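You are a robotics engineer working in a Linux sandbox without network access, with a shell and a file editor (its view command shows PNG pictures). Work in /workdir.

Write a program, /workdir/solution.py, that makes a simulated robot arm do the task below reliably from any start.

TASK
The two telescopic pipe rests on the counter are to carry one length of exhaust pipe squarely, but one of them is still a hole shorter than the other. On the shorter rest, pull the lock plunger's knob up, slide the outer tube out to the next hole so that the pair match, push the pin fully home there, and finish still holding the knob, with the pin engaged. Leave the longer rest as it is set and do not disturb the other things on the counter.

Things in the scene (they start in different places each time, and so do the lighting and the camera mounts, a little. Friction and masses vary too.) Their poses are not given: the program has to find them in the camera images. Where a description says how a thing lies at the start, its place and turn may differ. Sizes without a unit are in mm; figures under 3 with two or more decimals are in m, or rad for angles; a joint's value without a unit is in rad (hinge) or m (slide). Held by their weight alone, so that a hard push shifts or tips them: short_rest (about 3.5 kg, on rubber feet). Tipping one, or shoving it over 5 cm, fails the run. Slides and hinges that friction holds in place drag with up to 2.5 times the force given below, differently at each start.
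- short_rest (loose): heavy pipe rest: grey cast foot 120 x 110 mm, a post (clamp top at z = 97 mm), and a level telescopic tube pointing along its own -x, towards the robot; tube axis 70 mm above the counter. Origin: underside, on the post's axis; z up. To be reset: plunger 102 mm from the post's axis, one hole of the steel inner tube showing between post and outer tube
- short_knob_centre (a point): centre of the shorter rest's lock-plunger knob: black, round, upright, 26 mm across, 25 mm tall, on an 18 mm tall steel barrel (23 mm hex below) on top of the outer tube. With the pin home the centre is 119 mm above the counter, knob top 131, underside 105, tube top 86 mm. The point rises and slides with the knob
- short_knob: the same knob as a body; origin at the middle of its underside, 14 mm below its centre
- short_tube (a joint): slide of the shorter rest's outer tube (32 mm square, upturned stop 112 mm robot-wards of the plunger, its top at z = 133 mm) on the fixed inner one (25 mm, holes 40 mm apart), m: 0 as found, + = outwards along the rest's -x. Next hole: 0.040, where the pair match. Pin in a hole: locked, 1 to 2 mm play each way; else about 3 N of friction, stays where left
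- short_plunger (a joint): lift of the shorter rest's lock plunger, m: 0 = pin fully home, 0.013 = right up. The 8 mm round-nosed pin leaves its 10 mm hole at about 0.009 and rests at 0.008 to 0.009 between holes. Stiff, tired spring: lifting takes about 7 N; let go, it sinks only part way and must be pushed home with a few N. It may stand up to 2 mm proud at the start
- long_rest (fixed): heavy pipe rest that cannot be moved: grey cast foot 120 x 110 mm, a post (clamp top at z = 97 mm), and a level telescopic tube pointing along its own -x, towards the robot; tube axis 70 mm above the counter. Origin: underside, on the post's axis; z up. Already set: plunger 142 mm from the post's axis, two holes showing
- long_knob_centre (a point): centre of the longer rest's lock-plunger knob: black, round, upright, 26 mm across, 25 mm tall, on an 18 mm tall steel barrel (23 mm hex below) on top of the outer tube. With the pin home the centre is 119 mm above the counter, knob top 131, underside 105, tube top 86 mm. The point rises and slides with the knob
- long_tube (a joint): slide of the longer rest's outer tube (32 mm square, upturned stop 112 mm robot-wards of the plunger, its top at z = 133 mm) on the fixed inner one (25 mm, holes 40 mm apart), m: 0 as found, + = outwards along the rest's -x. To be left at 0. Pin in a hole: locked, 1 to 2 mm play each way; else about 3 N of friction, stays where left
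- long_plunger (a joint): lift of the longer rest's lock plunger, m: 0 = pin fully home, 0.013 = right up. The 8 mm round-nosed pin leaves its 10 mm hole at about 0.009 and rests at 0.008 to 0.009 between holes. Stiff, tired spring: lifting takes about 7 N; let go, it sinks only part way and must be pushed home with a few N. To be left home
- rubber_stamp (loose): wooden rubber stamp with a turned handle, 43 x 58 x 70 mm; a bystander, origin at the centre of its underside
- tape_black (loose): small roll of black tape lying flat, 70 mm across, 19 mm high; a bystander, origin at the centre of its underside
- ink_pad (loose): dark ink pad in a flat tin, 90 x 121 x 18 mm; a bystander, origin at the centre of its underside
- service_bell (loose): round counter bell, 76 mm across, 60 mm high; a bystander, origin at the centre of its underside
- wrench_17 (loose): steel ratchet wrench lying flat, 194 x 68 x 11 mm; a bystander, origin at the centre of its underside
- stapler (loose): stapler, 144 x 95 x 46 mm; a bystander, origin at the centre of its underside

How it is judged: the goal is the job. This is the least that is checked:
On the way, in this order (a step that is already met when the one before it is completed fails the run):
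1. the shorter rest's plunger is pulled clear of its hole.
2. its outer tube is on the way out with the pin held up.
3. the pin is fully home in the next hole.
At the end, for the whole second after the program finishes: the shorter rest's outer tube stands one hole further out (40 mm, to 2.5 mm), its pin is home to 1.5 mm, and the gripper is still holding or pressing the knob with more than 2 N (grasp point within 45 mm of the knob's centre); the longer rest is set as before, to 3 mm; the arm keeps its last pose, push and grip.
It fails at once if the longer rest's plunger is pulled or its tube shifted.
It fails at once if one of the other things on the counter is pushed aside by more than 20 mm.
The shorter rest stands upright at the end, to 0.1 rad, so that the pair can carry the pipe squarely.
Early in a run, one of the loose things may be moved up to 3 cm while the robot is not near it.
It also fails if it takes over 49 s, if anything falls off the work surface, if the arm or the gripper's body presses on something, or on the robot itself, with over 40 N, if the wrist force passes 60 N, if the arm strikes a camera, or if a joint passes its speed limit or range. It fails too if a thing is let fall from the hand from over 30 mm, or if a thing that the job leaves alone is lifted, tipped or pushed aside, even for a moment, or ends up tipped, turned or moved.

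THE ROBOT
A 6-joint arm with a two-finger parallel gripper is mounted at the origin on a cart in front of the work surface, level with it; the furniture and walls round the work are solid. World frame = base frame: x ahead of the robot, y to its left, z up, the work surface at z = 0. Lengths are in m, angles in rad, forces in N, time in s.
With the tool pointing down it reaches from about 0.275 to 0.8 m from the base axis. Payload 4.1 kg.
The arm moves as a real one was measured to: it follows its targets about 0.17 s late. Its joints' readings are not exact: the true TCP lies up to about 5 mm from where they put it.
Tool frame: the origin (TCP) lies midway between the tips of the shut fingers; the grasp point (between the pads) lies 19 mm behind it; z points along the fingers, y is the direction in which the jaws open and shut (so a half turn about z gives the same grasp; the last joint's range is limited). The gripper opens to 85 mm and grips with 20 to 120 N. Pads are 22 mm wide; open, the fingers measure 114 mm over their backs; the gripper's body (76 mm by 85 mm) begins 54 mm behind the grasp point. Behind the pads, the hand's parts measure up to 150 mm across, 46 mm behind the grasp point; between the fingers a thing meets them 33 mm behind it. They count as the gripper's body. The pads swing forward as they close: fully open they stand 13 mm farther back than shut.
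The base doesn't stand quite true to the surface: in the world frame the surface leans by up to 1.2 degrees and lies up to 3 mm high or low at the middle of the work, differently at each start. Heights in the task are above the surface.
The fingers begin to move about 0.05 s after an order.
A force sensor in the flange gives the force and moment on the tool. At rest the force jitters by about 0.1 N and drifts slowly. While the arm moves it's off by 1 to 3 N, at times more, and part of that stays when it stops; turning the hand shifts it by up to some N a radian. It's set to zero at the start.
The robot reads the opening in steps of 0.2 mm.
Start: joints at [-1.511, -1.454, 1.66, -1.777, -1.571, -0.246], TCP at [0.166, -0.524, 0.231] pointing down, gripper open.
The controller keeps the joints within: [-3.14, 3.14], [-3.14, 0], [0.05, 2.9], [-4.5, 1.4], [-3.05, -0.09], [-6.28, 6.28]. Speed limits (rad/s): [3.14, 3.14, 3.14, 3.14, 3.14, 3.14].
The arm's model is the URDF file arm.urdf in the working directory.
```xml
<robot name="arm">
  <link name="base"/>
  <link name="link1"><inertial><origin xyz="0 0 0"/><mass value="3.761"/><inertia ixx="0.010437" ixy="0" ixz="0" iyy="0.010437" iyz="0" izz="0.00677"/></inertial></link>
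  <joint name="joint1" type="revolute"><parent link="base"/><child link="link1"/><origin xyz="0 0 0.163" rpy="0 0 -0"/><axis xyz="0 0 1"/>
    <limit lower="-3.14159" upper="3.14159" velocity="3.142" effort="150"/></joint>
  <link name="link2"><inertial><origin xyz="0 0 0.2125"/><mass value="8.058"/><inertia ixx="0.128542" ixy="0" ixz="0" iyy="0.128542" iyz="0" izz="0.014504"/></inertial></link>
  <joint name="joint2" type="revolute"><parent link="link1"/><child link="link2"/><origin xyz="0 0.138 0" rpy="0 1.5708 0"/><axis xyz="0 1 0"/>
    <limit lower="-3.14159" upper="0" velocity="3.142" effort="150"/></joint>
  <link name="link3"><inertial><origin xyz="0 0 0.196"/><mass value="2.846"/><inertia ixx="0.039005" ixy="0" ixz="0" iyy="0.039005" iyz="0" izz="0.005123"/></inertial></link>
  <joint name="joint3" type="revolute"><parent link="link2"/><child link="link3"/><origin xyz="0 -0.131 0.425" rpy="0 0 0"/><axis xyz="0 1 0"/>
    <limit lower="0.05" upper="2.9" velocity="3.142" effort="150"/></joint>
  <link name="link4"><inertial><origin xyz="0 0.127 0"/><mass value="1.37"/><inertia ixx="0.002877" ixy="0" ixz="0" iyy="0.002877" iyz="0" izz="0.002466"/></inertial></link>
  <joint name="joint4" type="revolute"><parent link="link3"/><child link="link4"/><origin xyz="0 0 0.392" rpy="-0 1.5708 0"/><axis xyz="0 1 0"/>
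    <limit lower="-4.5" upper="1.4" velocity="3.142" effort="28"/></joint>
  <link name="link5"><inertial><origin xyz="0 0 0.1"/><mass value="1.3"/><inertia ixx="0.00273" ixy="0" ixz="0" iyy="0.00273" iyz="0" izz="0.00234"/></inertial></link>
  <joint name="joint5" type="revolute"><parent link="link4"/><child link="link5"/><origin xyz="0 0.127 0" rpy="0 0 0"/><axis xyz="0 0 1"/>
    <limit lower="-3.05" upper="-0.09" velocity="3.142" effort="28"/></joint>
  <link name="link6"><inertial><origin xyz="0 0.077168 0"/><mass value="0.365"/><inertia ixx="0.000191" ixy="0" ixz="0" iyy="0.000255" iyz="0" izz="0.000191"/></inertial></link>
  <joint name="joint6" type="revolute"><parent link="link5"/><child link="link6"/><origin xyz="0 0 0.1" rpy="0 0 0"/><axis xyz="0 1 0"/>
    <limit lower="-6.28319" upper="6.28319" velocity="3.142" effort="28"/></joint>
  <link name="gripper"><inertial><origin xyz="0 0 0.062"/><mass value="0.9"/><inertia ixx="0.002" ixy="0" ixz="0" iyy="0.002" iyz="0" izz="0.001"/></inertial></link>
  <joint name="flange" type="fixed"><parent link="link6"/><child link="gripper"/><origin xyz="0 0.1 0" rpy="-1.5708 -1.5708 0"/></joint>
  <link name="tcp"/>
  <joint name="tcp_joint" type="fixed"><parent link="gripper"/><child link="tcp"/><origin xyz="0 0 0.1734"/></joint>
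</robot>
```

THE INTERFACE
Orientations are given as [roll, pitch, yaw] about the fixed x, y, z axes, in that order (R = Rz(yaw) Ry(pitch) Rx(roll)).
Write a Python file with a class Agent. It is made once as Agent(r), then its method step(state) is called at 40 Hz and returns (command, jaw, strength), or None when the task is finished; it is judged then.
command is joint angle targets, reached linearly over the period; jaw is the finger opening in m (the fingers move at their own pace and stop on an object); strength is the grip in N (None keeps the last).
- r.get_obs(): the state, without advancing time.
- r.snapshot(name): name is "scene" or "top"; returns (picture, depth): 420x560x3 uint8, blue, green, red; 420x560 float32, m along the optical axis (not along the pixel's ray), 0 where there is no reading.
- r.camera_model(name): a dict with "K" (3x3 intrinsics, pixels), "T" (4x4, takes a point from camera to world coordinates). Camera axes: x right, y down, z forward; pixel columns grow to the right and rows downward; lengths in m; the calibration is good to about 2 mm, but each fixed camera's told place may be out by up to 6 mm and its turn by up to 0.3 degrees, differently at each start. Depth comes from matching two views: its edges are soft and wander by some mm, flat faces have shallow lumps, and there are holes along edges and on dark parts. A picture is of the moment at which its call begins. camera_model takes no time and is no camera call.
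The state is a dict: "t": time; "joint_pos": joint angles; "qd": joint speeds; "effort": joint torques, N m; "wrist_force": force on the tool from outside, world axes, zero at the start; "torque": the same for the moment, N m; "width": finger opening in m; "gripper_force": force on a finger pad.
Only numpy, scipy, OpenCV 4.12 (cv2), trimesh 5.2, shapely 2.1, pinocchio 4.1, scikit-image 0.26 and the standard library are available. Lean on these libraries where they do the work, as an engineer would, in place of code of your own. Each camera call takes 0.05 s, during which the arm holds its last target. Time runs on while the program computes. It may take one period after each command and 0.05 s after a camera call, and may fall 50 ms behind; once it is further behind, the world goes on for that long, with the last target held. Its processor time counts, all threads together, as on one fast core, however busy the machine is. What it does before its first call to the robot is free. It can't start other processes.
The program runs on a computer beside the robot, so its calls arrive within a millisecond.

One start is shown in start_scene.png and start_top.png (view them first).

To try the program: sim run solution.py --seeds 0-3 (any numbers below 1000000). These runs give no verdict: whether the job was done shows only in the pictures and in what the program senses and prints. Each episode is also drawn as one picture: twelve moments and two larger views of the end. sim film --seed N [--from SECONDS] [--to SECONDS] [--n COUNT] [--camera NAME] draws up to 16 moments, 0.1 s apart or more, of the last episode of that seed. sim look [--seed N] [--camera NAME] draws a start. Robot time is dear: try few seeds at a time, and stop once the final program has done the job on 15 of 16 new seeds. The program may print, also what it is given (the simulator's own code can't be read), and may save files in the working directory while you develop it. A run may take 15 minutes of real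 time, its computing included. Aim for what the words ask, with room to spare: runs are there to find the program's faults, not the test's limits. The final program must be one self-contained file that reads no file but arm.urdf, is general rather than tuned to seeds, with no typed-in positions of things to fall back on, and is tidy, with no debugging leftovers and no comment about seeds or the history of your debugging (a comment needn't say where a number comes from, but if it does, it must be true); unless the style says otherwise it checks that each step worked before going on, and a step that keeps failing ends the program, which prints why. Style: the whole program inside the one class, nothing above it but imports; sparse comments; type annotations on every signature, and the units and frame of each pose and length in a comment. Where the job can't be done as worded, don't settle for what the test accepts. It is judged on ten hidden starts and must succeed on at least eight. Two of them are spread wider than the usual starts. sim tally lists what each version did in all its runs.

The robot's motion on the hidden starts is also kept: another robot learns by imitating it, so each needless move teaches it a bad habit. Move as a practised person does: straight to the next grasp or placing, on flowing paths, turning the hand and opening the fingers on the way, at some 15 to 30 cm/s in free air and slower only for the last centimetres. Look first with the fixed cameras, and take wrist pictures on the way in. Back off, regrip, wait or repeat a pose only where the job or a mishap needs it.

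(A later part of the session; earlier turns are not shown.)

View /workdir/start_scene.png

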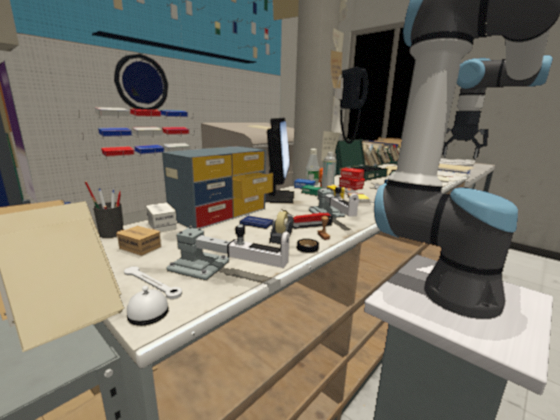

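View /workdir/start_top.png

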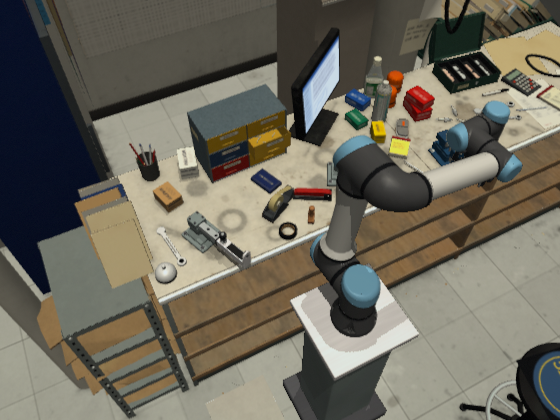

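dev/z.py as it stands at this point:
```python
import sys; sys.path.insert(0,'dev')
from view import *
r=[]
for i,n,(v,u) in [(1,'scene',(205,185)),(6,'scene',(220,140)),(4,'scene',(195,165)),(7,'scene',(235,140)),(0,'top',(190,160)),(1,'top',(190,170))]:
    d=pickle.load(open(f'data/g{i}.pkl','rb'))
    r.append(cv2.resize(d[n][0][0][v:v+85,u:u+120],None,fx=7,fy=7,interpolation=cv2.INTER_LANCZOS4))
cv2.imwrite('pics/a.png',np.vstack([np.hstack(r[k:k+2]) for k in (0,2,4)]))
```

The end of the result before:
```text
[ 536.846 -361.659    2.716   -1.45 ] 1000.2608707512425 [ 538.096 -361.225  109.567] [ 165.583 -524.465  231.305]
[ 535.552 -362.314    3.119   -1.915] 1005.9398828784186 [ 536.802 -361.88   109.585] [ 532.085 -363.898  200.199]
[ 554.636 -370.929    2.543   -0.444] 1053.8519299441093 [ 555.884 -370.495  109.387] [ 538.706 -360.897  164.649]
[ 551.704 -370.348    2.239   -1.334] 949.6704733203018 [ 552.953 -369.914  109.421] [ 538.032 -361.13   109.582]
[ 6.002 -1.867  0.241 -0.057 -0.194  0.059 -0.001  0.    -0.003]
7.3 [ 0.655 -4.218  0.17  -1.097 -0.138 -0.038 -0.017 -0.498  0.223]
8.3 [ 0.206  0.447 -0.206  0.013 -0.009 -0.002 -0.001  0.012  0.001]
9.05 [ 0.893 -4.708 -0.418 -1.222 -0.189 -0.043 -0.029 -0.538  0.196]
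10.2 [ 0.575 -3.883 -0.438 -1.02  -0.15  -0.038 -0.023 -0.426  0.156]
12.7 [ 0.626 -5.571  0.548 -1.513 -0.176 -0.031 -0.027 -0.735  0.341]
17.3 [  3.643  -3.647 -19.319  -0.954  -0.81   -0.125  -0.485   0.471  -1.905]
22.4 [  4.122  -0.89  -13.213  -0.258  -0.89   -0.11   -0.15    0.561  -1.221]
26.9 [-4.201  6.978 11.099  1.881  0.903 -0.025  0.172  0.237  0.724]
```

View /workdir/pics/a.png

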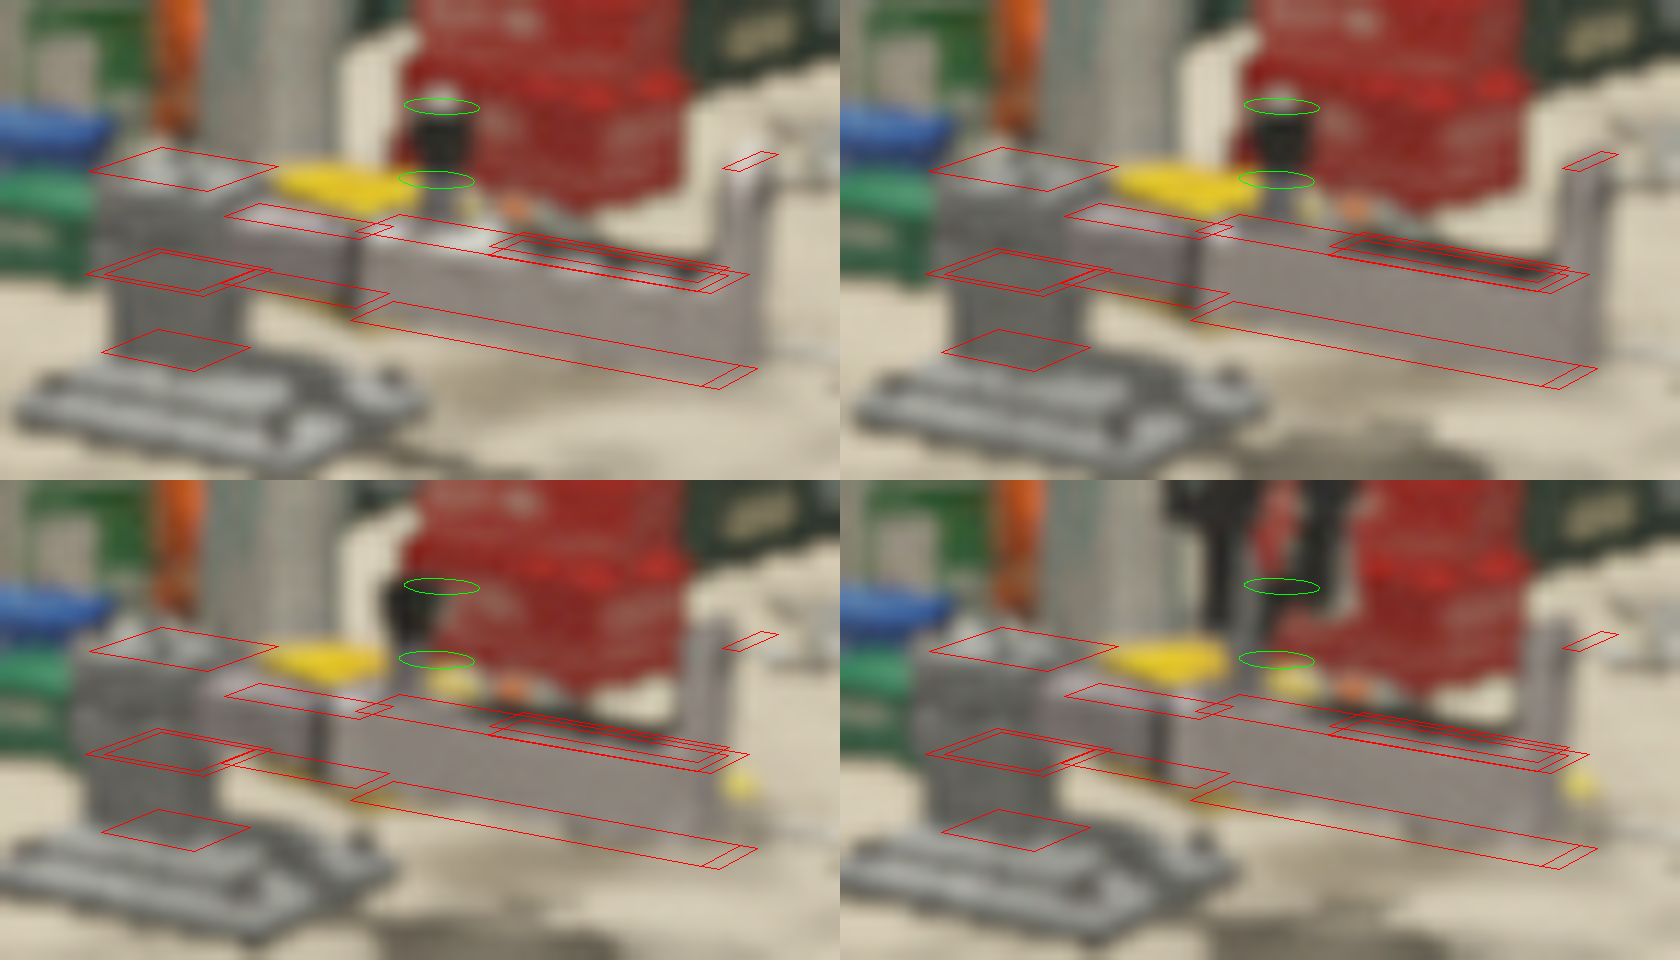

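```bash
cd /workdir; sim film --seed 4 --from 2.4 --to 3.9 --n 16 --camera scene; python3 -c "
import pickle;d=pickle.load(open('data/x0.pkl','rb'));print([p['obs']['t'] for p in d['pics']])
import numpy as np;np.set_printoptions(precision=4,suppress=True,linewidth=200);print(d['log'][80:135:2,:11])"
```

```text
picture: /workdir/pics/part_0_4.png
[0.0, 2.6667, 3.7667, 5.3667, 17.6417, 27.3417]
[[ 2.4667  0.      0.5333 -0.3633  0.2001  0.5125 -0.3727  0.2019  6.0401 -2.0423  0.0091]
 [ 2.5167  0.      0.5362 -0.362   0.1998  0.5187 -0.3699  0.2013  5.8298 -1.7633  0.2872]
 [ 2.5667  0.      0.5381 -0.3612  0.1997  0.524  -0.3675  0.2009  5.9988 -1.5639 -0.4034]
 [ 2.6167  0.      0.539  -0.3608  0.1996  0.5285 -0.3655  0.2005  6.4127 -2.4276  0.1086]
 [ 2.6667  0.      0.5391 -0.3607  0.1994  0.5321 -0.3639  0.2002  6.2293 -1.9698  0.2274]
 [ 2.8167  0.      0.5391 -0.3608  0.1982  0.5376 -0.3614  0.1996  6.4023 -1.5353  0.2517]
 [ 2.8667  0.      0.5391 -0.3608  0.1959  0.5383 -0.3611  0.1995  6.2915 -1.7597 -0.0722]
 [ 2.9167  0.      0.5391 -0.3608  0.1927  0.5387 -0.361   0.1992  6.2999 -1.5691  0.1765]
 [ 2.9667  0.      0.539  -0.3608  0.1888  0.5389 -0.3609  0.1982  5.878  -1.1073  0.6755]
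 [ 3.0167  0.      0.539  -0.3608  0.1843  0.539  -0.3609  0.1965  5.4792 -1.6599  0.4409]
 [ 3.0667  0.      0.5389 -0.3608  0.1798  0.539  -0.3609  0.1941  6.1562 -1.8498 -0.0443]
 [ 3.1167  0.      0.5388 -0.3609  0.1754  0.5391 -0.3609  0.1909  5.8449 -1.2073  0.8962]
 [ 3.1667  0.      0.5388 -0.3609  0.1714  0.539  -0.3609  0.1872  6.4761 -1.936   0.7882]
 [ 3.2167  0.      0.5388 -0.3609  0.1682  0.539  -0.3609  0.1831  6.5108 -1.1222  0.717 ]
 [ 3.2667  0.      0.5387 -0.3609  0.1659  0.5389 -0.3609  0.179   6.6272 -1.732   0.1495]
 [ 3.3167  0.      0.5387 -0.3609  0.1647  0.5388 -0.3609  0.1751  6.6536 -1.8832  0.7002]
 [ 3.3667  0.      0.5387 -0.3609  0.1646  0.5388 -0.3609  0.1717  6.8824 -1.2071  0.1328]
 [ 3.4167  0.      0.5387 -0.3609  0.1646  0.5387 -0.3609  0.169   6.2485 -1.855  -0.3619]
 [ 3.4667  0.      0.5387 -0.3609  0.1646  0.5387 -0.3609  0.1672  6.5082 -1.7749 -0.3589]
 [ 3.5167  0.      0.5387 -0.3609  0.1646  0.5387 -0.3609  0.1661  5.9918 -1.4981 -0.0737]
 [ 3.5667  0.      0.5387 -0.3609  0.1646  0.5387 -0.3609  0.1654  6.5436 -1.503   0.4967]
 [ 3.6167  0.      0.5387 -0.3609  0.1646  0.5387 -0.3609  0.165   6.224  -1.5962  0.0227]
 [ 3.6667  0.      0.5387 -0.3609  0.1646  0.5387 -0.3609  0.1648  6.218  -1.6437 -0.0793]
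 [ 3.7167  0.      0.5387 -0.3609  0.1646  0.5387 -0.3609  0.1647  6.1788 -1.5197  0.0002]
 [ 3.7667  0.      0.5387 -0.3609  0.1645  0.5387 -0.3609  0.1646  6.4491 -1.3899  0.0141]
 [ 3.9167  0.      0.5387 -0.3609  0.1638  0.5387 -0.3609  0.1646  6.0335 -1.4949  0.567 ]
 [ 3.9667  0.      0.5387 -0.3609  0.1625  0.5387 -0.3609  0.1645  6.2602 -1.479   0.2781]
 [ 4.0167  0.      0.5387 -0.3609  0.1605  0.5387 -0.3609  0.1643  6.276  -1.5254  0.434 ]]
```

View /workdir/pics/part_0_4.png

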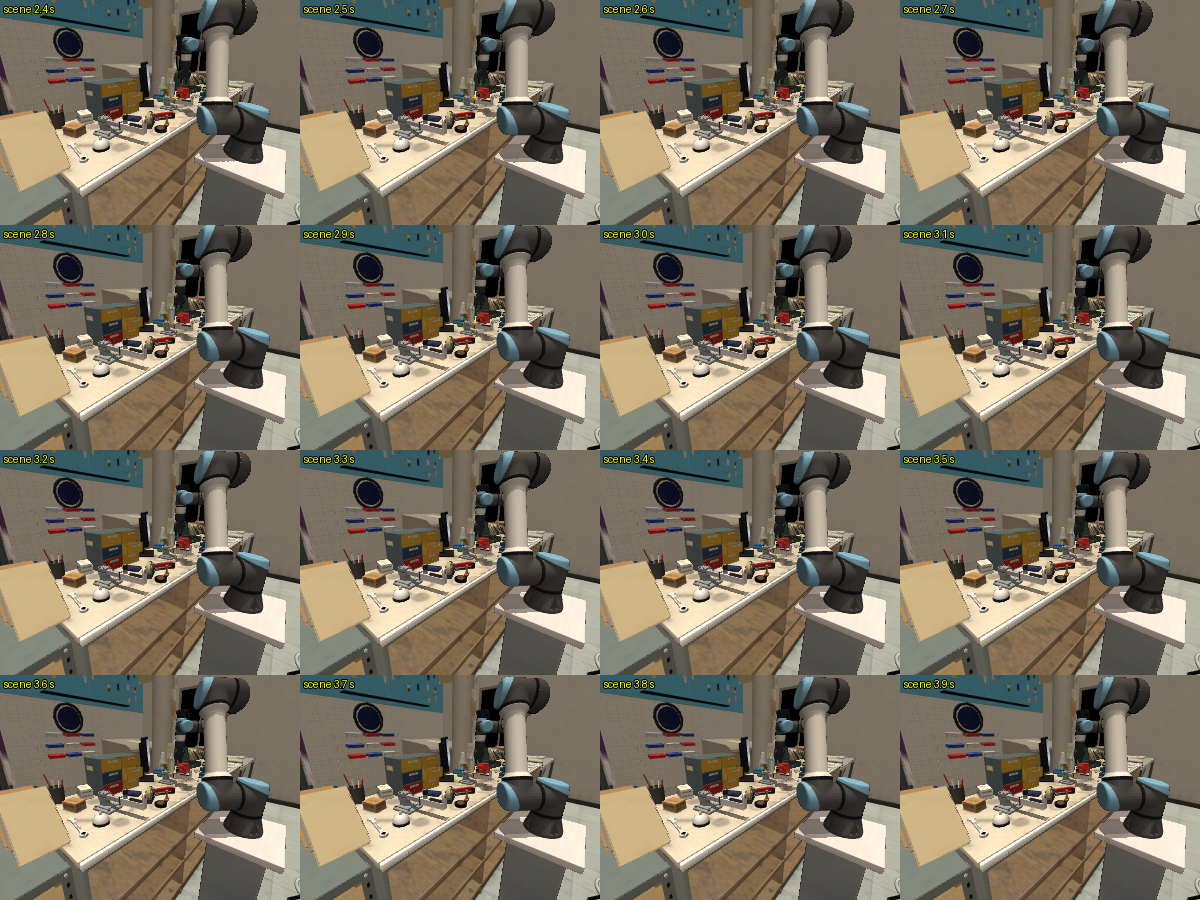

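```bash
cd /workdir; python3 -c "
import cv2,numpy as np
a=cv2.imread('pics/part_0_4.png')
t=[cv2.resize(a[225*(i//4)+80:225*(i//4)+115,300*(i%4)+155:300*(i%4)+205],None,fx=8,fy=8,interpolation=cv2.INTER_CUBIC) for i in range(16)]
cv2.imwrite('pics/a.png',np.vstack([np.hstack(t[k:k+4]) for k in range(0,16,4)]))
print([round(float(np.abs(t[i][100:200,40:160].astype(int)-t[i-1][100:200,40:160]).mean()),1) for i in range(1,16)])"
```

```text
[0.6, 0.2, 0.3, 0.1, 0.0, 0.0, 15.2, 0.1, 0.2, 0.0, 0.0, 0.0, 0.0, 0.0, 0.0]
```

```bash
cd /workdir; cat > solution.py <<'E'
from typing import Any, Generator

import cv2
import numpy as np
import pinocchio as pin
import trimesh
from scipy import ndimage
from scipy.spatial.transform import Rotation


class Agent:
    """Sets the shorter pipe rest one hole further out.

    Lengths are in m, angles in rad, forces in N, times in s. A pose is a 4x4 matrix to the world frame.
    Rest frame: origin on the counter under the knob, x towards the post, y across the tube, z up.
    Counter frame: the world frame levelled to the counter as one camera sees it.
    A hand target is six numbers, world frame: TCP position, then the turn from the start (rotation vector).
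    """

    PERIOD = 0.025  # s
    LAG = 0.17  # s, arm behind its targets
    SPEED = 0.27  # m/s in free air
    INNER_REACH = 0.33  # m, least distance of the path from the base axis

    POST_X = 0.102  # m, rest frame, post's axis on the shorter rest
    PITCH = 0.040  # m between holes
    KNOB_WIDTH = 0.026  # m
    GRASP_Z = 0.104  # m, rest frame, TCP height for gripping the knob
    LIFT = 0.0116  # m up the rest's z, from the knob as found
    CLEAR = 0.0103  # m of that lift at which sliding may begin

    OPEN = 0.085  # m
    TOUCH_GRIP = 20.0  # N
    GRIP = 45.0  # N
    YIELD_RATE = 0.0004  # m/s per N, on the axes where the hand gives way
    TRIM_RATE = 2.5  # 1/s, on the axes where it makes up for the arm's sag
    MAX_PULL = 19.0  # N
    MAX_DRAG = 14.0  # N
    MAX_PUSH = 16.0  # N

    MIN_MATCH = 0.2  # share of a perfect fit below which a thing counts as not seen
    TRIES = 3

    class Failure(Exception):
        """A step that did not work."""

    def __init__(self, r: Any) -> None:
        self.r = r
        self.model = pin.buildModelFromUrdf("arm.urdf")
        self.data = self.model.createData()
        self.tcp_frame = self.model.getFrameId("tcp")
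        self.rng = np.random.default_rng(0)
        self.short_shape = self._rest_shape(0.0)
        self.long_shape = self._rest_shape(self.PITCH)
        self.hand_shape = self._hand_shape()

        self.state = r.get_obs()
        self.q = np.array(self.state["joint_pos"])  # rad, joint targets
        self.start = self._tcp_pose(self.q)  # world pose
        self.goal = np.r_[self.start[:3, 3], np.zeros(3)]  # hand target once all strokes have ended
        self.strokes: list[tuple] = []
        self.trim = np.zeros(3)  # m, world frame, added to the target while in contact
        self.jaw = self.OPEN
        self.strength = self.TOUCH_GRIP
        self.tare = np.zeros(3)  # N, world frame
        self.rest = np.eye(4)  # world pose of the shorter rest, as the scene camera sees it
        self.hand_error = np.zeros(3)  # m, world frame, hand as seen less hand by the joints
        self.grasp = np.eye(4)  # world pose: the rest's axes at the TCP as it grips
        self.pull_limit = self.MAX_PULL
        self.job = self._job()

    def step(self, state: dict) -> tuple[np.ndarray, float, float] | None:
        self.state = state
        try:
            next(self.job)
        except StopIteration:
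            return None
        except self.Failure as why:
            print(f"Stopped: {why}")
            return None
        target = self._target(self._now() + self.PERIOD)
        self._solve_joints(target[:3] + self.trim, pin.exp3(target[3:]) @ self.start[:3, :3])
        return self.q.copy(), self.jaw, self.strength

    # ---- The job: generators that yield once per control period ----

    def _job(self) -> Generator:
        yield from self._find_short_rest()
        yield from self._take_knob()
        yield from self._lift_pin()
        yield from self._slide_out()
        yield from self._seat_pin()
        yield from self._confirm()

    def _find_short_rest(self) -> Generator:
        for _ in range(self.TRIES):
            scene, top = self._look("scene"), self._look("top")
            for view in (scene, top):
                self._level(view)
            rests = []
            for guess in self._spot_rests(scene, top):
                pose, as_short = yield from self._fit(self.short_shape, scene, guess, 0.036, 0.06)
                _, as_long = yield from self._fit(self.long_shape, scene, guess, 0.036, 0.06)
                if max(as_short, as_long) > self.MIN_MATCH:
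                    rests.append((as_short - as_long, as_short, pose))
            if rests:
                leads = [rest[0] for rest in rests]
                lead, match, self.rest = rests[int(np.argmax(leads))]
                # A half-hidden rest is the shorter one if the other is plainly the longer.
                if match > self.MIN_MATCH and lead > -0.05 and max(lead, lead - min(leads)) > 0.05:
                    return
            yield
        raise self.Failure("the shorter rest could not be made out")

    def _take_knob(self) -> Generator:
        self._set_off()
        for _ in range(self.TRIES):
            if (yield from self._descend()) and (yield from self._close_on_knob()):
                return
            self._halt()
            self.jaw, self.strength = self.OPEN, self.TOUCH_GRIP
            yield from self._wait(0.4)
            self._stroke(self.goal + [0, 0, 0.06, 0, 0, 0], 0.8)
            yield from self._wait(0.8)
            yield from self._locate()
            self._stroke(self._grasp_target(), 1.5)
        raise self.Failure("could not get hold of the knob")

    def _set_off(self) -> None:
        """Plans one sweep that crosses to the knob and curves down on to it."""
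        target = self._grasp_target()
        above = np.r_[target[:2], self.goal[2], target[3:]]
        line = np.linspace(self.goal[:2], above[:2], 50)  # m, world xy
        radius = np.linalg.norm(line, axis=1)
        bow = line[radius.argmin()] * max(self.INNER_REACH / radius.min() - 1, 0.0)
        duration = max(np.linalg.norm(line[-1] - line[0]) / self.SPEED + 0.7, 1.6)
        self._stroke(above, duration, ramp=0.7, bow=np.r_[bow, np.zeros(4)])
        self._stroke(target, 1.5, delay=duration - 0.7)

    def _descend(self) -> Generator[None, None, bool]:
        """Corrects the aim on the way down. False if the fingers bump into something."""
        yield from self._wait(self._time_left() - 1.05)
        self.tare = self.state["wrist_force"].copy()
        yield from self._locate()
        self._stroke(self._grasp_target(), 0.55)
        while self._time_left() > 0:
            if np.linalg.norm(self.state["wrist_force"] - self.tare) > 12:
                return False
            yield
        # The rest can be moved at the last moment, so check once more before closing.
        yield from self._locate()
        miss = np.linalg.norm((self._grasp_target() - self.goal)[:3])
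        if miss > 0.006:
            self._stroke(self._grasp_target(), 0.4 + 10 * miss)
            yield from self._wait(self._time_left() + self.LAG)
        return True

    def _close_on_knob(self) -> Generator[None, None, bool]:
        """Closes across the tube, centring the hand on the first pad's touch."""
        self.grasp[:3, :3] = self.rest[:3, :3]
        free_forces = []
        while self.jaw > self.KNOB_WIDTH - 0.002:
            gap = self.state["width"] - self.KNOB_WIDTH  # m, both sides together
            if gap > 0.025:
                free_forces.append(self.state["wrist_force"])
                self.tare = np.mean(free_forces[-5:], axis=0)
            elif abs(self._force()[1]) > 2 and gap > 0.001:
                yield from self._centre(np.sign(self._force()[1]) * gap / 2)
                break
            self.jaw -= np.clip(7 * (self.jaw - self.KNOB_WIDTH), 0.025, 0.14) * self.PERIOD
            yield
        self.jaw, self.strength = 0.0, self.GRIP
        deadline = self._now() + 1.0
        while self.state["gripper_force"] < 0.8 * self.GRIP and self._now() < deadline:
            self._comply(held=())
            yield
        self.grasp[:3, 3] = self._tcp_pose(self.state["joint_pos"])[:3, 3]
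        self.trim += self.goal[:3] - self.grasp[:3, 3]
        self._rebase(self.grasp[:3, 3])
        return self._holding()

    def _centre(self, offset: float) -> Generator:
        """Moves the hand by offset (m, along the rest's y) while the fingers finish closing."""
        width, begun = self.state["width"], self._now()
        duration = 0.2 + 25 * abs(offset)
        self._stroke(self.goal + np.r_[offset * self.grasp[:3, 1], np.zeros(3)], duration)
        while (share := (self._now() - begun - self.LAG) / duration) < 1:
            self.jaw = width - 2 * abs(offset) * self._ease(share, 0.5)
            self._comply(held=())
            yield

    def _lift_pin(self) -> Generator:
        self._carry(0.0, self.LIFT, 0.65)
        deadline = self._now() + 3.0
        while self._travel()[2] < self.CLEAR:
            if self._now() > deadline or not self._holding():
                raise self.Failure("the plunger would not lift clear of its hole")
            if 0.005 < self._travel()[2] < 0.009:
                self.pull_limit = min(5 - self._force()[2], self.MAX_PULL)
            self._comply(held=(0, 2))
            yield

    def _slide_out(self) -> Generator:
        for attempt in range(self.TRIES):
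            self._carry(self.PITCH, self.LIFT + 0.0015 * attempt, 1.1 + 0.5 * attempt)
            deadline = self._now() + 4.0
            while abs(self._force()[0]) < self.MAX_DRAG and self._now() < deadline:
                if not self._holding():
                    raise self.Failure("the knob slipped out of the fingers")
                if self._time_left() <= 0 and abs(self._travel()[0] + self.PITCH) < 0.001:
                    return
                self._comply(held=(0, 2))
                yield
            self._halt()
            self._carry(-self._travel()[0], self.LIFT + 0.0015 * (attempt + 1), 0.4)
            yield from self._follow(held=(0, 2))
        raise self.Failure("the outer tube would not slide out")

    def _seat_pin(self) -> Generator:
        top = self._travel()[2]  # m, rest's z
        for shift in (0.0, 0.003, -0.003):  # m outwards, should the pin miss the hole
            if shift:
                self._carry(-self._travel()[0], top, 0.5)
                yield from self._follow(held=(0, 2))
                self._carry(self.PITCH + shift, top, 0.4)
                yield from self._follow(held=(0, 2))
            yield from self._push_down(self.PITCH + shift, top)
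            if top - self._travel()[2] > self.CLEAR:
                return
            self._halt()
        raise self.Failure("the pin would not go home in the next hole")

    def _push_down(self, out: float, top: float) -> Generator:
        """Lowers the knob from top at out (m, as in _carry) and presses until it stands still."""
        self._carry(out, top - self.LIFT, 0.75)
        drag = 0.0
        while self._time_left() > 0:
            if self._force()[2] > self.MAX_PUSH:
                self._halt()
                break
            if top - self._travel()[2] < 0.009:
                drag = self._force()[2]
            self._comply(held=(2,))
            yield
        press = float(np.clip(drag + 8, 8, self.MAX_PUSH))
        heights: list[float] = []  # m, rest's z
        for _ in range(round(3.0 / self.PERIOD)):
            heights = heights[-6:] + [self._travel()[2]]
            if len(heights) > 6 and np.ptp(heights) < 0.00015 and self._force()[2] > press - 3:
                return
            self._comply(held=(), press=press)
            yield
        raise self.Failure("the plunger never came to a firm stop")

    def _confirm(self) -> Generator:
        if not self._holding():
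            raise self.Failure("the knob is no longer in the fingers")
        view = self._look("scene")
        guess = self.rest.copy()
        guess[:3, 3] -= self.PITCH * guess[:3, 0]
        _, as_short = yield from self._fit(self.short_shape, view, guess, 0.0, 0.02)
        _, as_long = yield from self._fit(self.long_shape, view, guess, 0.0, 0.02)
        if as_long < as_short:
            raise self.Failure("the pin is home but the rest does not look one hole longer")
        print(f"Done: tube {-1000 * self._travel()[0]:.1f} mm out, pin home, knob held.")

    # ---- Contact ----

    def _force(self) -> np.ndarray:
        """Force on the hand: N, rest axes."""
        return (self.state["wrist_force"] - self.tare) @ self.grasp[:3, :3]

    def _travel(self) -> np.ndarray:
        """Movement of the TCP since it gripped: m, rest axes."""
        return (self._tcp_pose(self.state["joint_pos"])[:3, 3] - self.grasp[:3, 3]) @ self.grasp[:3, :3]

    def _holding(self) -> bool:
        return abs(self.state["width"] - self.KNOB_WIDTH) < 0.006 and self.state["gripper_force"] > 0.4 * self.GRIP

    def _carry(self, out: float, up: float, duration: float) -> None:
        """Takes the knob to out (m, rest's -x) and up (m, rest's z) from where it was gripped."""
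        side = (self.goal[:3] - self.grasp[:3, 3]) @ self.grasp[:3, 1]
        self._stroke(np.r_[self.grasp[:3] @ [-out, side, up, 1], self.goal[3:]], duration)

    def _comply(self, held: tuple[int, ...], press: float = 0.0) -> None:
        """Holds the given rest axes to the path and gives way on the others, pressing down with press (N)."""
        axes, force = self.grasp[:3, :3], self._force()
        tcp = self._tcp_pose(self.state["joint_pos"])[:3, 3]
        sag = (self._target(self._now() - self.LAG)[:3] - tcp) @ axes  # m, rest axes
        rate = self.YIELD_RATE * (force - [0, 0, press])
        rate[list(held)] = self.TRIM_RATE * sag[list(held)]
        rate[2] = min(rate[2], self.YIELD_RATE * (force[2] + self.pull_limit))
        self.trim += axes @ rate * self.PERIOD

    def _follow(self, held: tuple[int, ...]) -> Generator:
        end = self._now() + self._time_left() + self.LAG
        while self._now() < end:
            self._comply(held)
            yield

    # ---- Motion: the target is the sum of overlapping smooth strokes ----

    def _now(self) -> float:
        return self.r.get_obs()["t"]

    def _wait(self, duration: float) -> Generator:
        end = self._now() + duration
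        while self._now() < end:
            yield

    def _stroke(self, goal: np.ndarray, duration: float, delay: float = 0.0, ramp: float = np.inf,
                bow: np.ndarray | float = 0.0) -> None:
        """Adds a stroke to the hand target goal, swinging out by bow (same form) at half way."""
        self.strokes.append((self._now() + delay, duration, min(ramp / duration, 0.5), goal - self.goal, bow))
        self.goal = goal

    def _time_left(self) -> float:
        return max((begin + duration for begin, duration, *_ in self.strokes), default=0.0) - self._now()

    def _target(self, t: float) -> np.ndarray:
        """The hand target at time t."""
        target = self.goal.copy()
        for begin, duration, ramp, change, bow in self.strokes:
            done = self._ease((t - begin) / duration, ramp)
            target += (done - 1) * change + 4 * done * (1 - done) * bow
        return target

    @staticmethod
    def _ease(u: float, ramp: float) -> float:
        """Share of the way done at share u of the time, speeding up and slowing over share ramp each."""
        edge = max(min(u, 1 - u), 0.0)
        rise = min(edge, ramp)
        done = ((rise - ramp / np.pi * np.sin(np.pi * rise / ramp)) / 2 + edge - rise) / (1 - ramp)
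        return done if u < 0.5 else 1 - done

    def _rebase(self, position: np.ndarray) -> None:
        """Drops the strokes and makes position (m, world frame) the goal."""
        self.goal = np.r_[position, self._target(self._now())[3:]]
        self.strokes = []

    def _halt(self) -> None:
        self._rebase(self._tcp_pose(self.state["joint_pos"])[:3, 3])
        self.trim = np.zeros(3)

    def _grasp_target(self) -> np.ndarray:
        """The hand target that has the knob between the pads, with the jaws across the tube."""
        axes = self.rest[:3, :3]
        turns = [pin.log3(axes @ np.diag(flip) @ self.start[:3, :3].T) for flip in ([1, -1, -1], [-1, 1, -1])]
        nearest = turns[int(np.argmin([np.linalg.norm(turn - self.goal[3:]) for turn in turns]))]
        return np.r_[self.rest[:3] @ [0, 0, self.GRASP_Z, 1] - self.hand_error, nearest]

    def _tcp_pose(self, q: np.ndarray) -> np.ndarray:
        """World pose of the TCP at joint angles q (rad)."""
        pin.framesForwardKinematics(self.model, self.data, np.asarray(q))
        return self.data.oMf[self.tcp_frame].homogeneous

    def _solve_joints(self, position: np.ndarray, rotation: np.ndarray) -> None:
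        """Brings the joint targets to a TCP position (m) and rotation matrix, world frame."""
        for _ in range(3):
            pose = self._tcp_pose(self.q)
            error = np.r_[position - pose[:3, 3], pin.log3(rotation @ pose[:3, :3].T)]
            jacobian = pin.computeFrameJacobian(self.model, self.data, self.q, self.tcp_frame, pin.LOCAL_WORLD_ALIGNED)
            self.q = self.q + np.linalg.solve(jacobian.T @ jacobian + 1e-6 * np.eye(6), jacobian.T @ error)

    # ---- Vision ----

    def _rest_shape(self, extension: float) -> dict:
        """A rest with its tube out by extension. Boxes: x from, x to, half width, z from, z to; m, rest frame."""
        post = self.POST_X + extension
        boxes = [
            (post - 0.020, post + 0.020, 0.020, 0.025, 0.055, 0),  # post
            (post - 0.025, post + 0.025, 0.025, 0.055, 0.094, 0),  # clamp
            (0.022, post - 0.025, 0.0125, 0.0575, 0.0825, 1),  # inner tube
            (-0.110, 0.022, 0.016, 0.054, 0.086, 1),  # outer tube
            (-0.116, -0.110, 0.016, 0.054, 0.128, 1),  # stop
            (-0.104, -0.028, 0.013, 0.085, 0.088, -1),  # black pad
        ]
        parts = [(trimesh.creation.box(bounds=[[x0, -half, z0], [x1, half, z1]]), tone, 1)
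                 for x0, x1, half, z0, z1, tone in boxes]
        solids = np.array([mesh.bounds for mesh, _, _ in parts])
        parts += [(self._sleeve(0.009, 0.086, 0.105), 0, 1),  # barrel
                  (self._sleeve(0.0105, 0.105, 0.116), -1, 3),  # knob
                  (self._sleeve(0.0125, 0.116, 0.129), -1, 3)]
        return self._sample(parts, solids)

    def _hand_shape(self) -> dict:
        """The gripper's black base, the bright flange and the dark wrist: m, tool frame."""
        parts = [(self._sleeve(0.0375, -0.173, -0.140), -1, 1),
                 (self._sleeve(0.0375, -0.226, -0.173), 1, 1),
                 (self._sleeve(0.0385, -0.240, -0.226), -1, 1)]
        return self._sample(parts, np.empty((0, 2, 3)))

    @staticmethod
    def _sleeve(radius: float, z0: float, z1: float) -> trimesh.Trimesh:
        """An open cylinder about the z axis of its shape's frame, m."""
        return trimesh.creation.revolve([[radius, z0], [radius, z1]], sections=32)

    @staticmethod
    def _sample(parts: list[tuple], solids: np.ndarray) -> dict:
        """Surface points of (mesh, tone, weight) parts; tone is 1 for bright, -1 for black, 0 for either."""
        points, normals, tones = [], [], []
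        for index, (mesh, tone, weight) in enumerate(parts):
            spots, faces = trimesh.sample.sample_surface(mesh, int(weight * mesh.area / 0.004**2), seed=index)
            points.append(spots)
            normals.append(mesh.face_normals[faces])
            tones.append(np.full(len(spots), tone * weight))
        return {"points": np.vstack(points), "normals": np.vstack(normals), "tones": np.hstack(tones), "solids": solids}

    def _look(self, name: str) -> dict:
        """A picture: depth (m), tone, intrinsics K, the camera's world pose T and the TCP's at that moment."""
        hand = self._tcp_pose(self.r.get_obs()["joint_pos"])
        picture, depth = self.r.snapshot(name)
        blue, green, red = cv2.split(picture)
        value = cv2.max(cv2.max(blue, green), red).astype(np.float32)
        white = float(np.percentile(value[::4, ::4], 95))
        tone = np.clip((value / white - 0.38) / 0.36, -0.5, 0.5)
        return {"depth": depth, "tone": tone, "hand": hand, **self.r.camera_model(name)}

    @staticmethod
    def _level(view: dict) -> None:
        """Adds to a view the counter frame's world pose and the points within reach (m, counter frame)."""
        rows, columns = np.nonzero(view["depth"])
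        rays = np.c_[columns, rows, np.ones(len(rows))] @ (view["T"][:3, :3] @ np.linalg.inv(view["K"])).T
        points = rays * view["depth"][rows, columns, None] + view["T"][:3, 3]
        points = points[(points[:, 0] > 0.2) & (np.hypot(points[:, 0], points[:, 1]) < 0.9)]
        low = points[np.abs(points[:, 2]) < 0.03][::3]
        terms = np.c_[low[:, :2], np.ones(len(low))]
        plane = np.array([0, 0, np.median(low[:, 2])])
        for tolerance in (0.015, 0.010, 0.006, 0.004, 0.003, 0.003):
            near = np.abs(low[:, 2] - terms @ plane) < tolerance
            plane = np.linalg.lstsq(terms[near], low[near, 2], rcond=None)[0]
        counter = np.eye(4)
        counter[:3, :3] = Rotation.align_vectors([[-plane[0], -plane[1], 1]], [[0, 0, 1]])[0].as_matrix()
        counter[2, 3] = plane[2]
        view["counter"] = counter
        view["points"] = (points - counter[:3, 3]) @ counter[:3, :3]

    @staticmethod
    def _occupancy(view: dict, points: np.ndarray) -> np.ndarray:
        """For points (m, counter frame): 1 just behind a seen surface, -1 in free air, 0 unknown."""
        project = (view["K"] @ (np.linalg.inv(view["T"]) @ view["counter"])[:3]).astype(np.float32)
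        u, v, z = np.moveaxis(points.reshape(len(points), -1, 3) @ project[:, :3].T + project[:, 3], -1, 0)
        z = np.maximum(z, 0.01)
        seen = cv2.remap(view["depth"], u / z, v / z, cv2.INTER_NEAREST)
        state = np.select([seen == 0, z < seen - 0.015, z < seen - 0.008, z < seen + 0.04], [0, -1, 0, 1])
        return state.reshape(points.shape[:-1])

    def _spot_rests(self, scene: dict, top: dict) -> list[np.ndarray]:
        """Rough world poses of the two likeliest rests, from a pattern of solid and empty places."""
        cell = 0.006  # m
        xs, ys = np.arange(0.0, 1.1, cell), np.arange(-1.1, 1.1, cell)  # m, counter frame
        heights = [0.04, 0.07, 0.116]  # m: under the tube, its axis, the knob
        grid = np.stack(np.meshgrid(xs, ys, heights, indexing="ij"), axis=-1).astype(np.float32)
        solid = np.clip(self._occupancy(scene, grid) + self._occupancy(top, grid), -1, 1).astype(np.float32)
        points = np.vstack([scene["points"], top["points"]])
        tall = points[(points[:, 2] > 0.16) & (points[:, 2] < 0.22)]
        tall = np.histogram2d(tall[:, 0], tall[:, 1], bins=[np.r_[xs, np.inf], np.r_[ys, np.inf]])[0]
        solid[ndimage.uniform_filter(tall, 9) > 0.25] = 0
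        near_tube = ndimage.maximum_filter(solid[..., 1], 3) > 0
        i, j = np.nonzero((solid[..., 1] >= 0) & near_tube & (xs[:, None] > 0.25) & (np.hypot(xs[:, None], ys) < 0.85))

        # Pattern: x, y (m, rest frame), index of the height, weight (negative for air). It suits both lengths.
        post = self.POST_X + self.PITCH / 2
        pattern = np.array(
            [(x, 0, 1, 1) for x in np.linspace(-0.1, post, 14)]
            + [(x, y, 1, -0.5) for x in np.linspace(-0.1, 0.05, 6) for y in (-0.04, 0.04)]
            + [(0, 0, 2, 2), (-0.11, 0, 2, 2), (post, 0, 0, 2), (post, 0, 1, 2)]
            + [(x, 0, 2, -1) for x in (-0.055, 0.05, post)]
            + [(x, 0, 1, -1) for x in (-0.14, post + 0.07)]
            + [(x, 0, 0, -1) for x in (-0.06, 0)])
        yaws = np.radians(np.arange(-88, 89, 4))
        scores = np.empty((len(yaws), len(i)))
        for k, yaw in enumerate(yaws):
            di, dj = np.rint(pin.rpy.rpyToMatrix(0, 0, yaw)[:2, :2] @ pattern[:, :2].T / cell).astype(int)
            scores[k] = solid[i[:, None] + di, j[:, None] + dj, pattern[:, 2].astype(int)] @ pattern[:, 3]
        poses = []
        while len(poses) < 2 and scores.max(initial=0) > 0:
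            k, best = np.unravel_index(scores.argmax(), scores.shape)
            place = pin.SE3(pin.rpy.rpyToMatrix(0, 0, yaws[k]), np.array([xs[i[best]], ys[j[best]], 0]))
            poses.append(scene["counter"] @ place.homogeneous)
            scores[:, np.hypot(i - i[best], j - j[best]) * cell < 0.18] = 0
        return poses

    def _locate(self) -> Generator:
        """Measures the rest and the hand in one picture, so that camera and joint errors cancel."""
        view = self._look("scene")
        rest, match = yield from self._fit(self.short_shape, view, self.rest, 0.036, 0.04)
        if match > self.MIN_MATCH:
            self.rest = rest
        hand, match = yield from self._fit(self.hand_shape, view, view["hand"], 0.012, 0.0)
        if match > self.MIN_MATCH:
            self.hand_error = (hand - view["hand"])[:3, 3]

    def _fit(self, shape: dict, view: dict, guess: np.ndarray, reach: float,
             yaw_spread: float) -> Generator[None, None, tuple[np.ndarray, float]]:
        """World pose of a shape within about reach (m) and yaw_spread (rad) of guess, and how well it matches."""
        patch = self._visible(shape, (np.linalg.inv(guess) @ view["T"])[:3, 3])
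        project = view["K"] @ (np.linalg.inv(view["T"]) @ guess)[:3]
        # A trial is x, y, z (m) and yaw (rad) in the frame of guess: first on a grid, then by cross-entropy search.
        steps = np.arange(-reach, reach + 0.003, 0.006)
        trials = np.array([(x, y, 0, 0) for x in steps for y in steps])
        mean = trials[self._match(patch[::2], view, project, trials, 0.008).argmax()]
        spread = np.diag(np.square([0.005, 0.005, 0.003, yaw_spread]))
        for sweep in range(10):
            if sweep % 6 == 1:
                yield
            trials = self.rng.multivariate_normal(mean, spread, 80)
            elite = trials[np.argsort(self._match(patch, view, project, trials, 0.004))[-14:]]
            spread = 0.3 * spread + 0.7 * (elite - mean).T @ (elite - mean) / len(elite)
            mean = elite.mean(axis=0)
        pose = guess @ pin.SE3(pin.rpy.rpyToMatrix(0, 0, mean[3]), mean[:3]).homogeneous
        return pose, float(self._match(patch, view, project, mean[None], 0.004)[0])

    @staticmethod
    def _visible(shape: dict, eye: np.ndarray) -> np.ndarray:
        """Rows of (x, y, z, tone, facing) for the points that can be seen from eye; m, the shape's frame."""
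        rays = eye - shape["points"]
        rays /= np.linalg.norm(rays, axis=1, keepdims=True)
        facing = np.sum(rays * shape["normals"], axis=1)
        patch, rays = np.c_[shape["points"], shape["tones"], facing][facing > 0.1], rays[facing > 0.1]
        crossings = (shape["solids"] - patch[:, None, None, :3]) / rays[:, None, None]
        enter, leave = crossings.min(axis=2).max(axis=2), crossings.max(axis=2).min(axis=2)
        return patch[~np.any(leave > np.maximum(enter, 0.001), axis=1)].astype(np.float32)

    @staticmethod
    def _match(patch: np.ndarray, view: dict, project: np.ndarray, trials: np.ndarray, tolerance: float) -> np.ndarray:
        """Agreement of each trial with depth (to tolerance, m) and tone. Hidden points count for nothing."""
        turns = project[:, :3] @ Rotation.from_rotvec(trials[:, 3:] * [0, 0, 1]).as_matrix()
        shifts = trials[:, :3] @ project[:, :3].T + project[:, 3]
        u, v, z = np.moveaxis(turns.astype(np.float32) @ patch[:, :3].T + shifts.astype(np.float32)[..., None], 1, 0)
        u, v = u / z, v / z
        seen = cv2.remap(view["depth"], u, v, cv2.INTER_NEAREST)
        beyond, facing = seen - z, patch[:, 4]
        score = (seen > 0) / (1 + (beyond * facing / tolerance) ** 2) - np.clip((beyond - 0.015) / 0.02, 0, 1)
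        score += cv2.remap(view["tone"], u, v, cv2.INTER_LINEAR) * patch[:, 3] * ((beyond > -0.03) | (seen == 0))
        return score @ facing / ((1 + np.abs(patch[:, 3]) / 2) @ facing)
E
cat > dev/off.py <<'E'
import sys,pickle,time,glob,numpy as np
sys.path.insert(0,'.')
from solution import Agent
np.set_printoptions(precision=1,suppress=True,linewidth=200)
class R:
    def __init__(s,d): s.d=d
    def get_obs(s): return s.d['obs']
    def snapshot(s,n): return s.d[n][0]
    def camera_model(s,n): return s.d[n][1]
def run(g):
    try:
        while 1: next(g)
    except StopIteration as e: return e.value
def pp(T): return np.r_[T[:3,3]*1e3,np.degrees(np.arctan2(T[1,0],T[0,0]))]
if __name__=='__main__':
  for i in range(int(sys.argv[1]),int(sys.argv[2])):
    a=Agent(R(pickle.load(open(f'data/g{i}.pkl','rb'))));f=a._fit;res=[]
    def fit(*k):
        r=yield from f(*k);res.append(r);return r
    a._fit=fit;t=time.process_time();run(a._find_short_rest());t=time.process_time()-t
    print(i,round(t,2),pp(a.rest),' | '.join('%s %.2f %.2f'%(pp(max(s,l,key=lambda x:x[1])[0]),s[1],l[1]) for s,l in zip(res[::2],res[1::2])))
E
export OMP_NUM_THREADS=1; python3 dev/off.py 0 8
```

```text
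0 0.23 [ 500.  -376.9   -7.5   -2. ] [447.8 303.6   6.5  -5.9] 0.48 0.63 | [ 500.  -376.9   -7.5   -2. ] 0.41 0.23
1 0.2 [446.9 231.8  -3.4  39.7] [446.9 231.8  -3.4  39.7] 0.70 0.43 | [ 399.3 -279.2   -7.3  -10.9] 0.27 0.39
2 0.2 [452.3 261.6   0.5  -1. ] [452.3 261.6   0.5  -1. ] 0.62 0.42 | [ 468.9 -336.1   -4.1  -29.5] 0.38 0.48
3 0.16 [ 423.2 -290.   -15.6  -17.7] [530.8 253.2  -2.2 -39.8] 0.44 0.48 | [ 423.2 -290.   -15.6  -17.7] 0.43 0.25
4 0.2 [ 535.3 -361.2    3.7    2.4] [485.2 237.7   3.6  10.4] 0.53 0.69 | [ 535.3 -361.2    3.7    2.4] 0.45 0.23
5 0.2 [452.2 193.6   2.3   5.7] [452.2 193.6   2.3   5.7] 0.62 0.37 | [ 486.1 -204.7   -6.3  -11.2] 0.42 0.49
6 0.19 [ 536.1 -345.3    2.9   18.7] [475.7 366.2   9.1  -2.8] 0.56 0.65 | [ 536.1 -345.3    2.9   18.7] 0.42 0.20
7 0.2 [415.6 380.1   3.3 -13. ] [415.6 380.1   3.3 -13. ] 0.64 0.48 | [ 412.  -320.5  -14.3    7.5] 0.21 0.35
```

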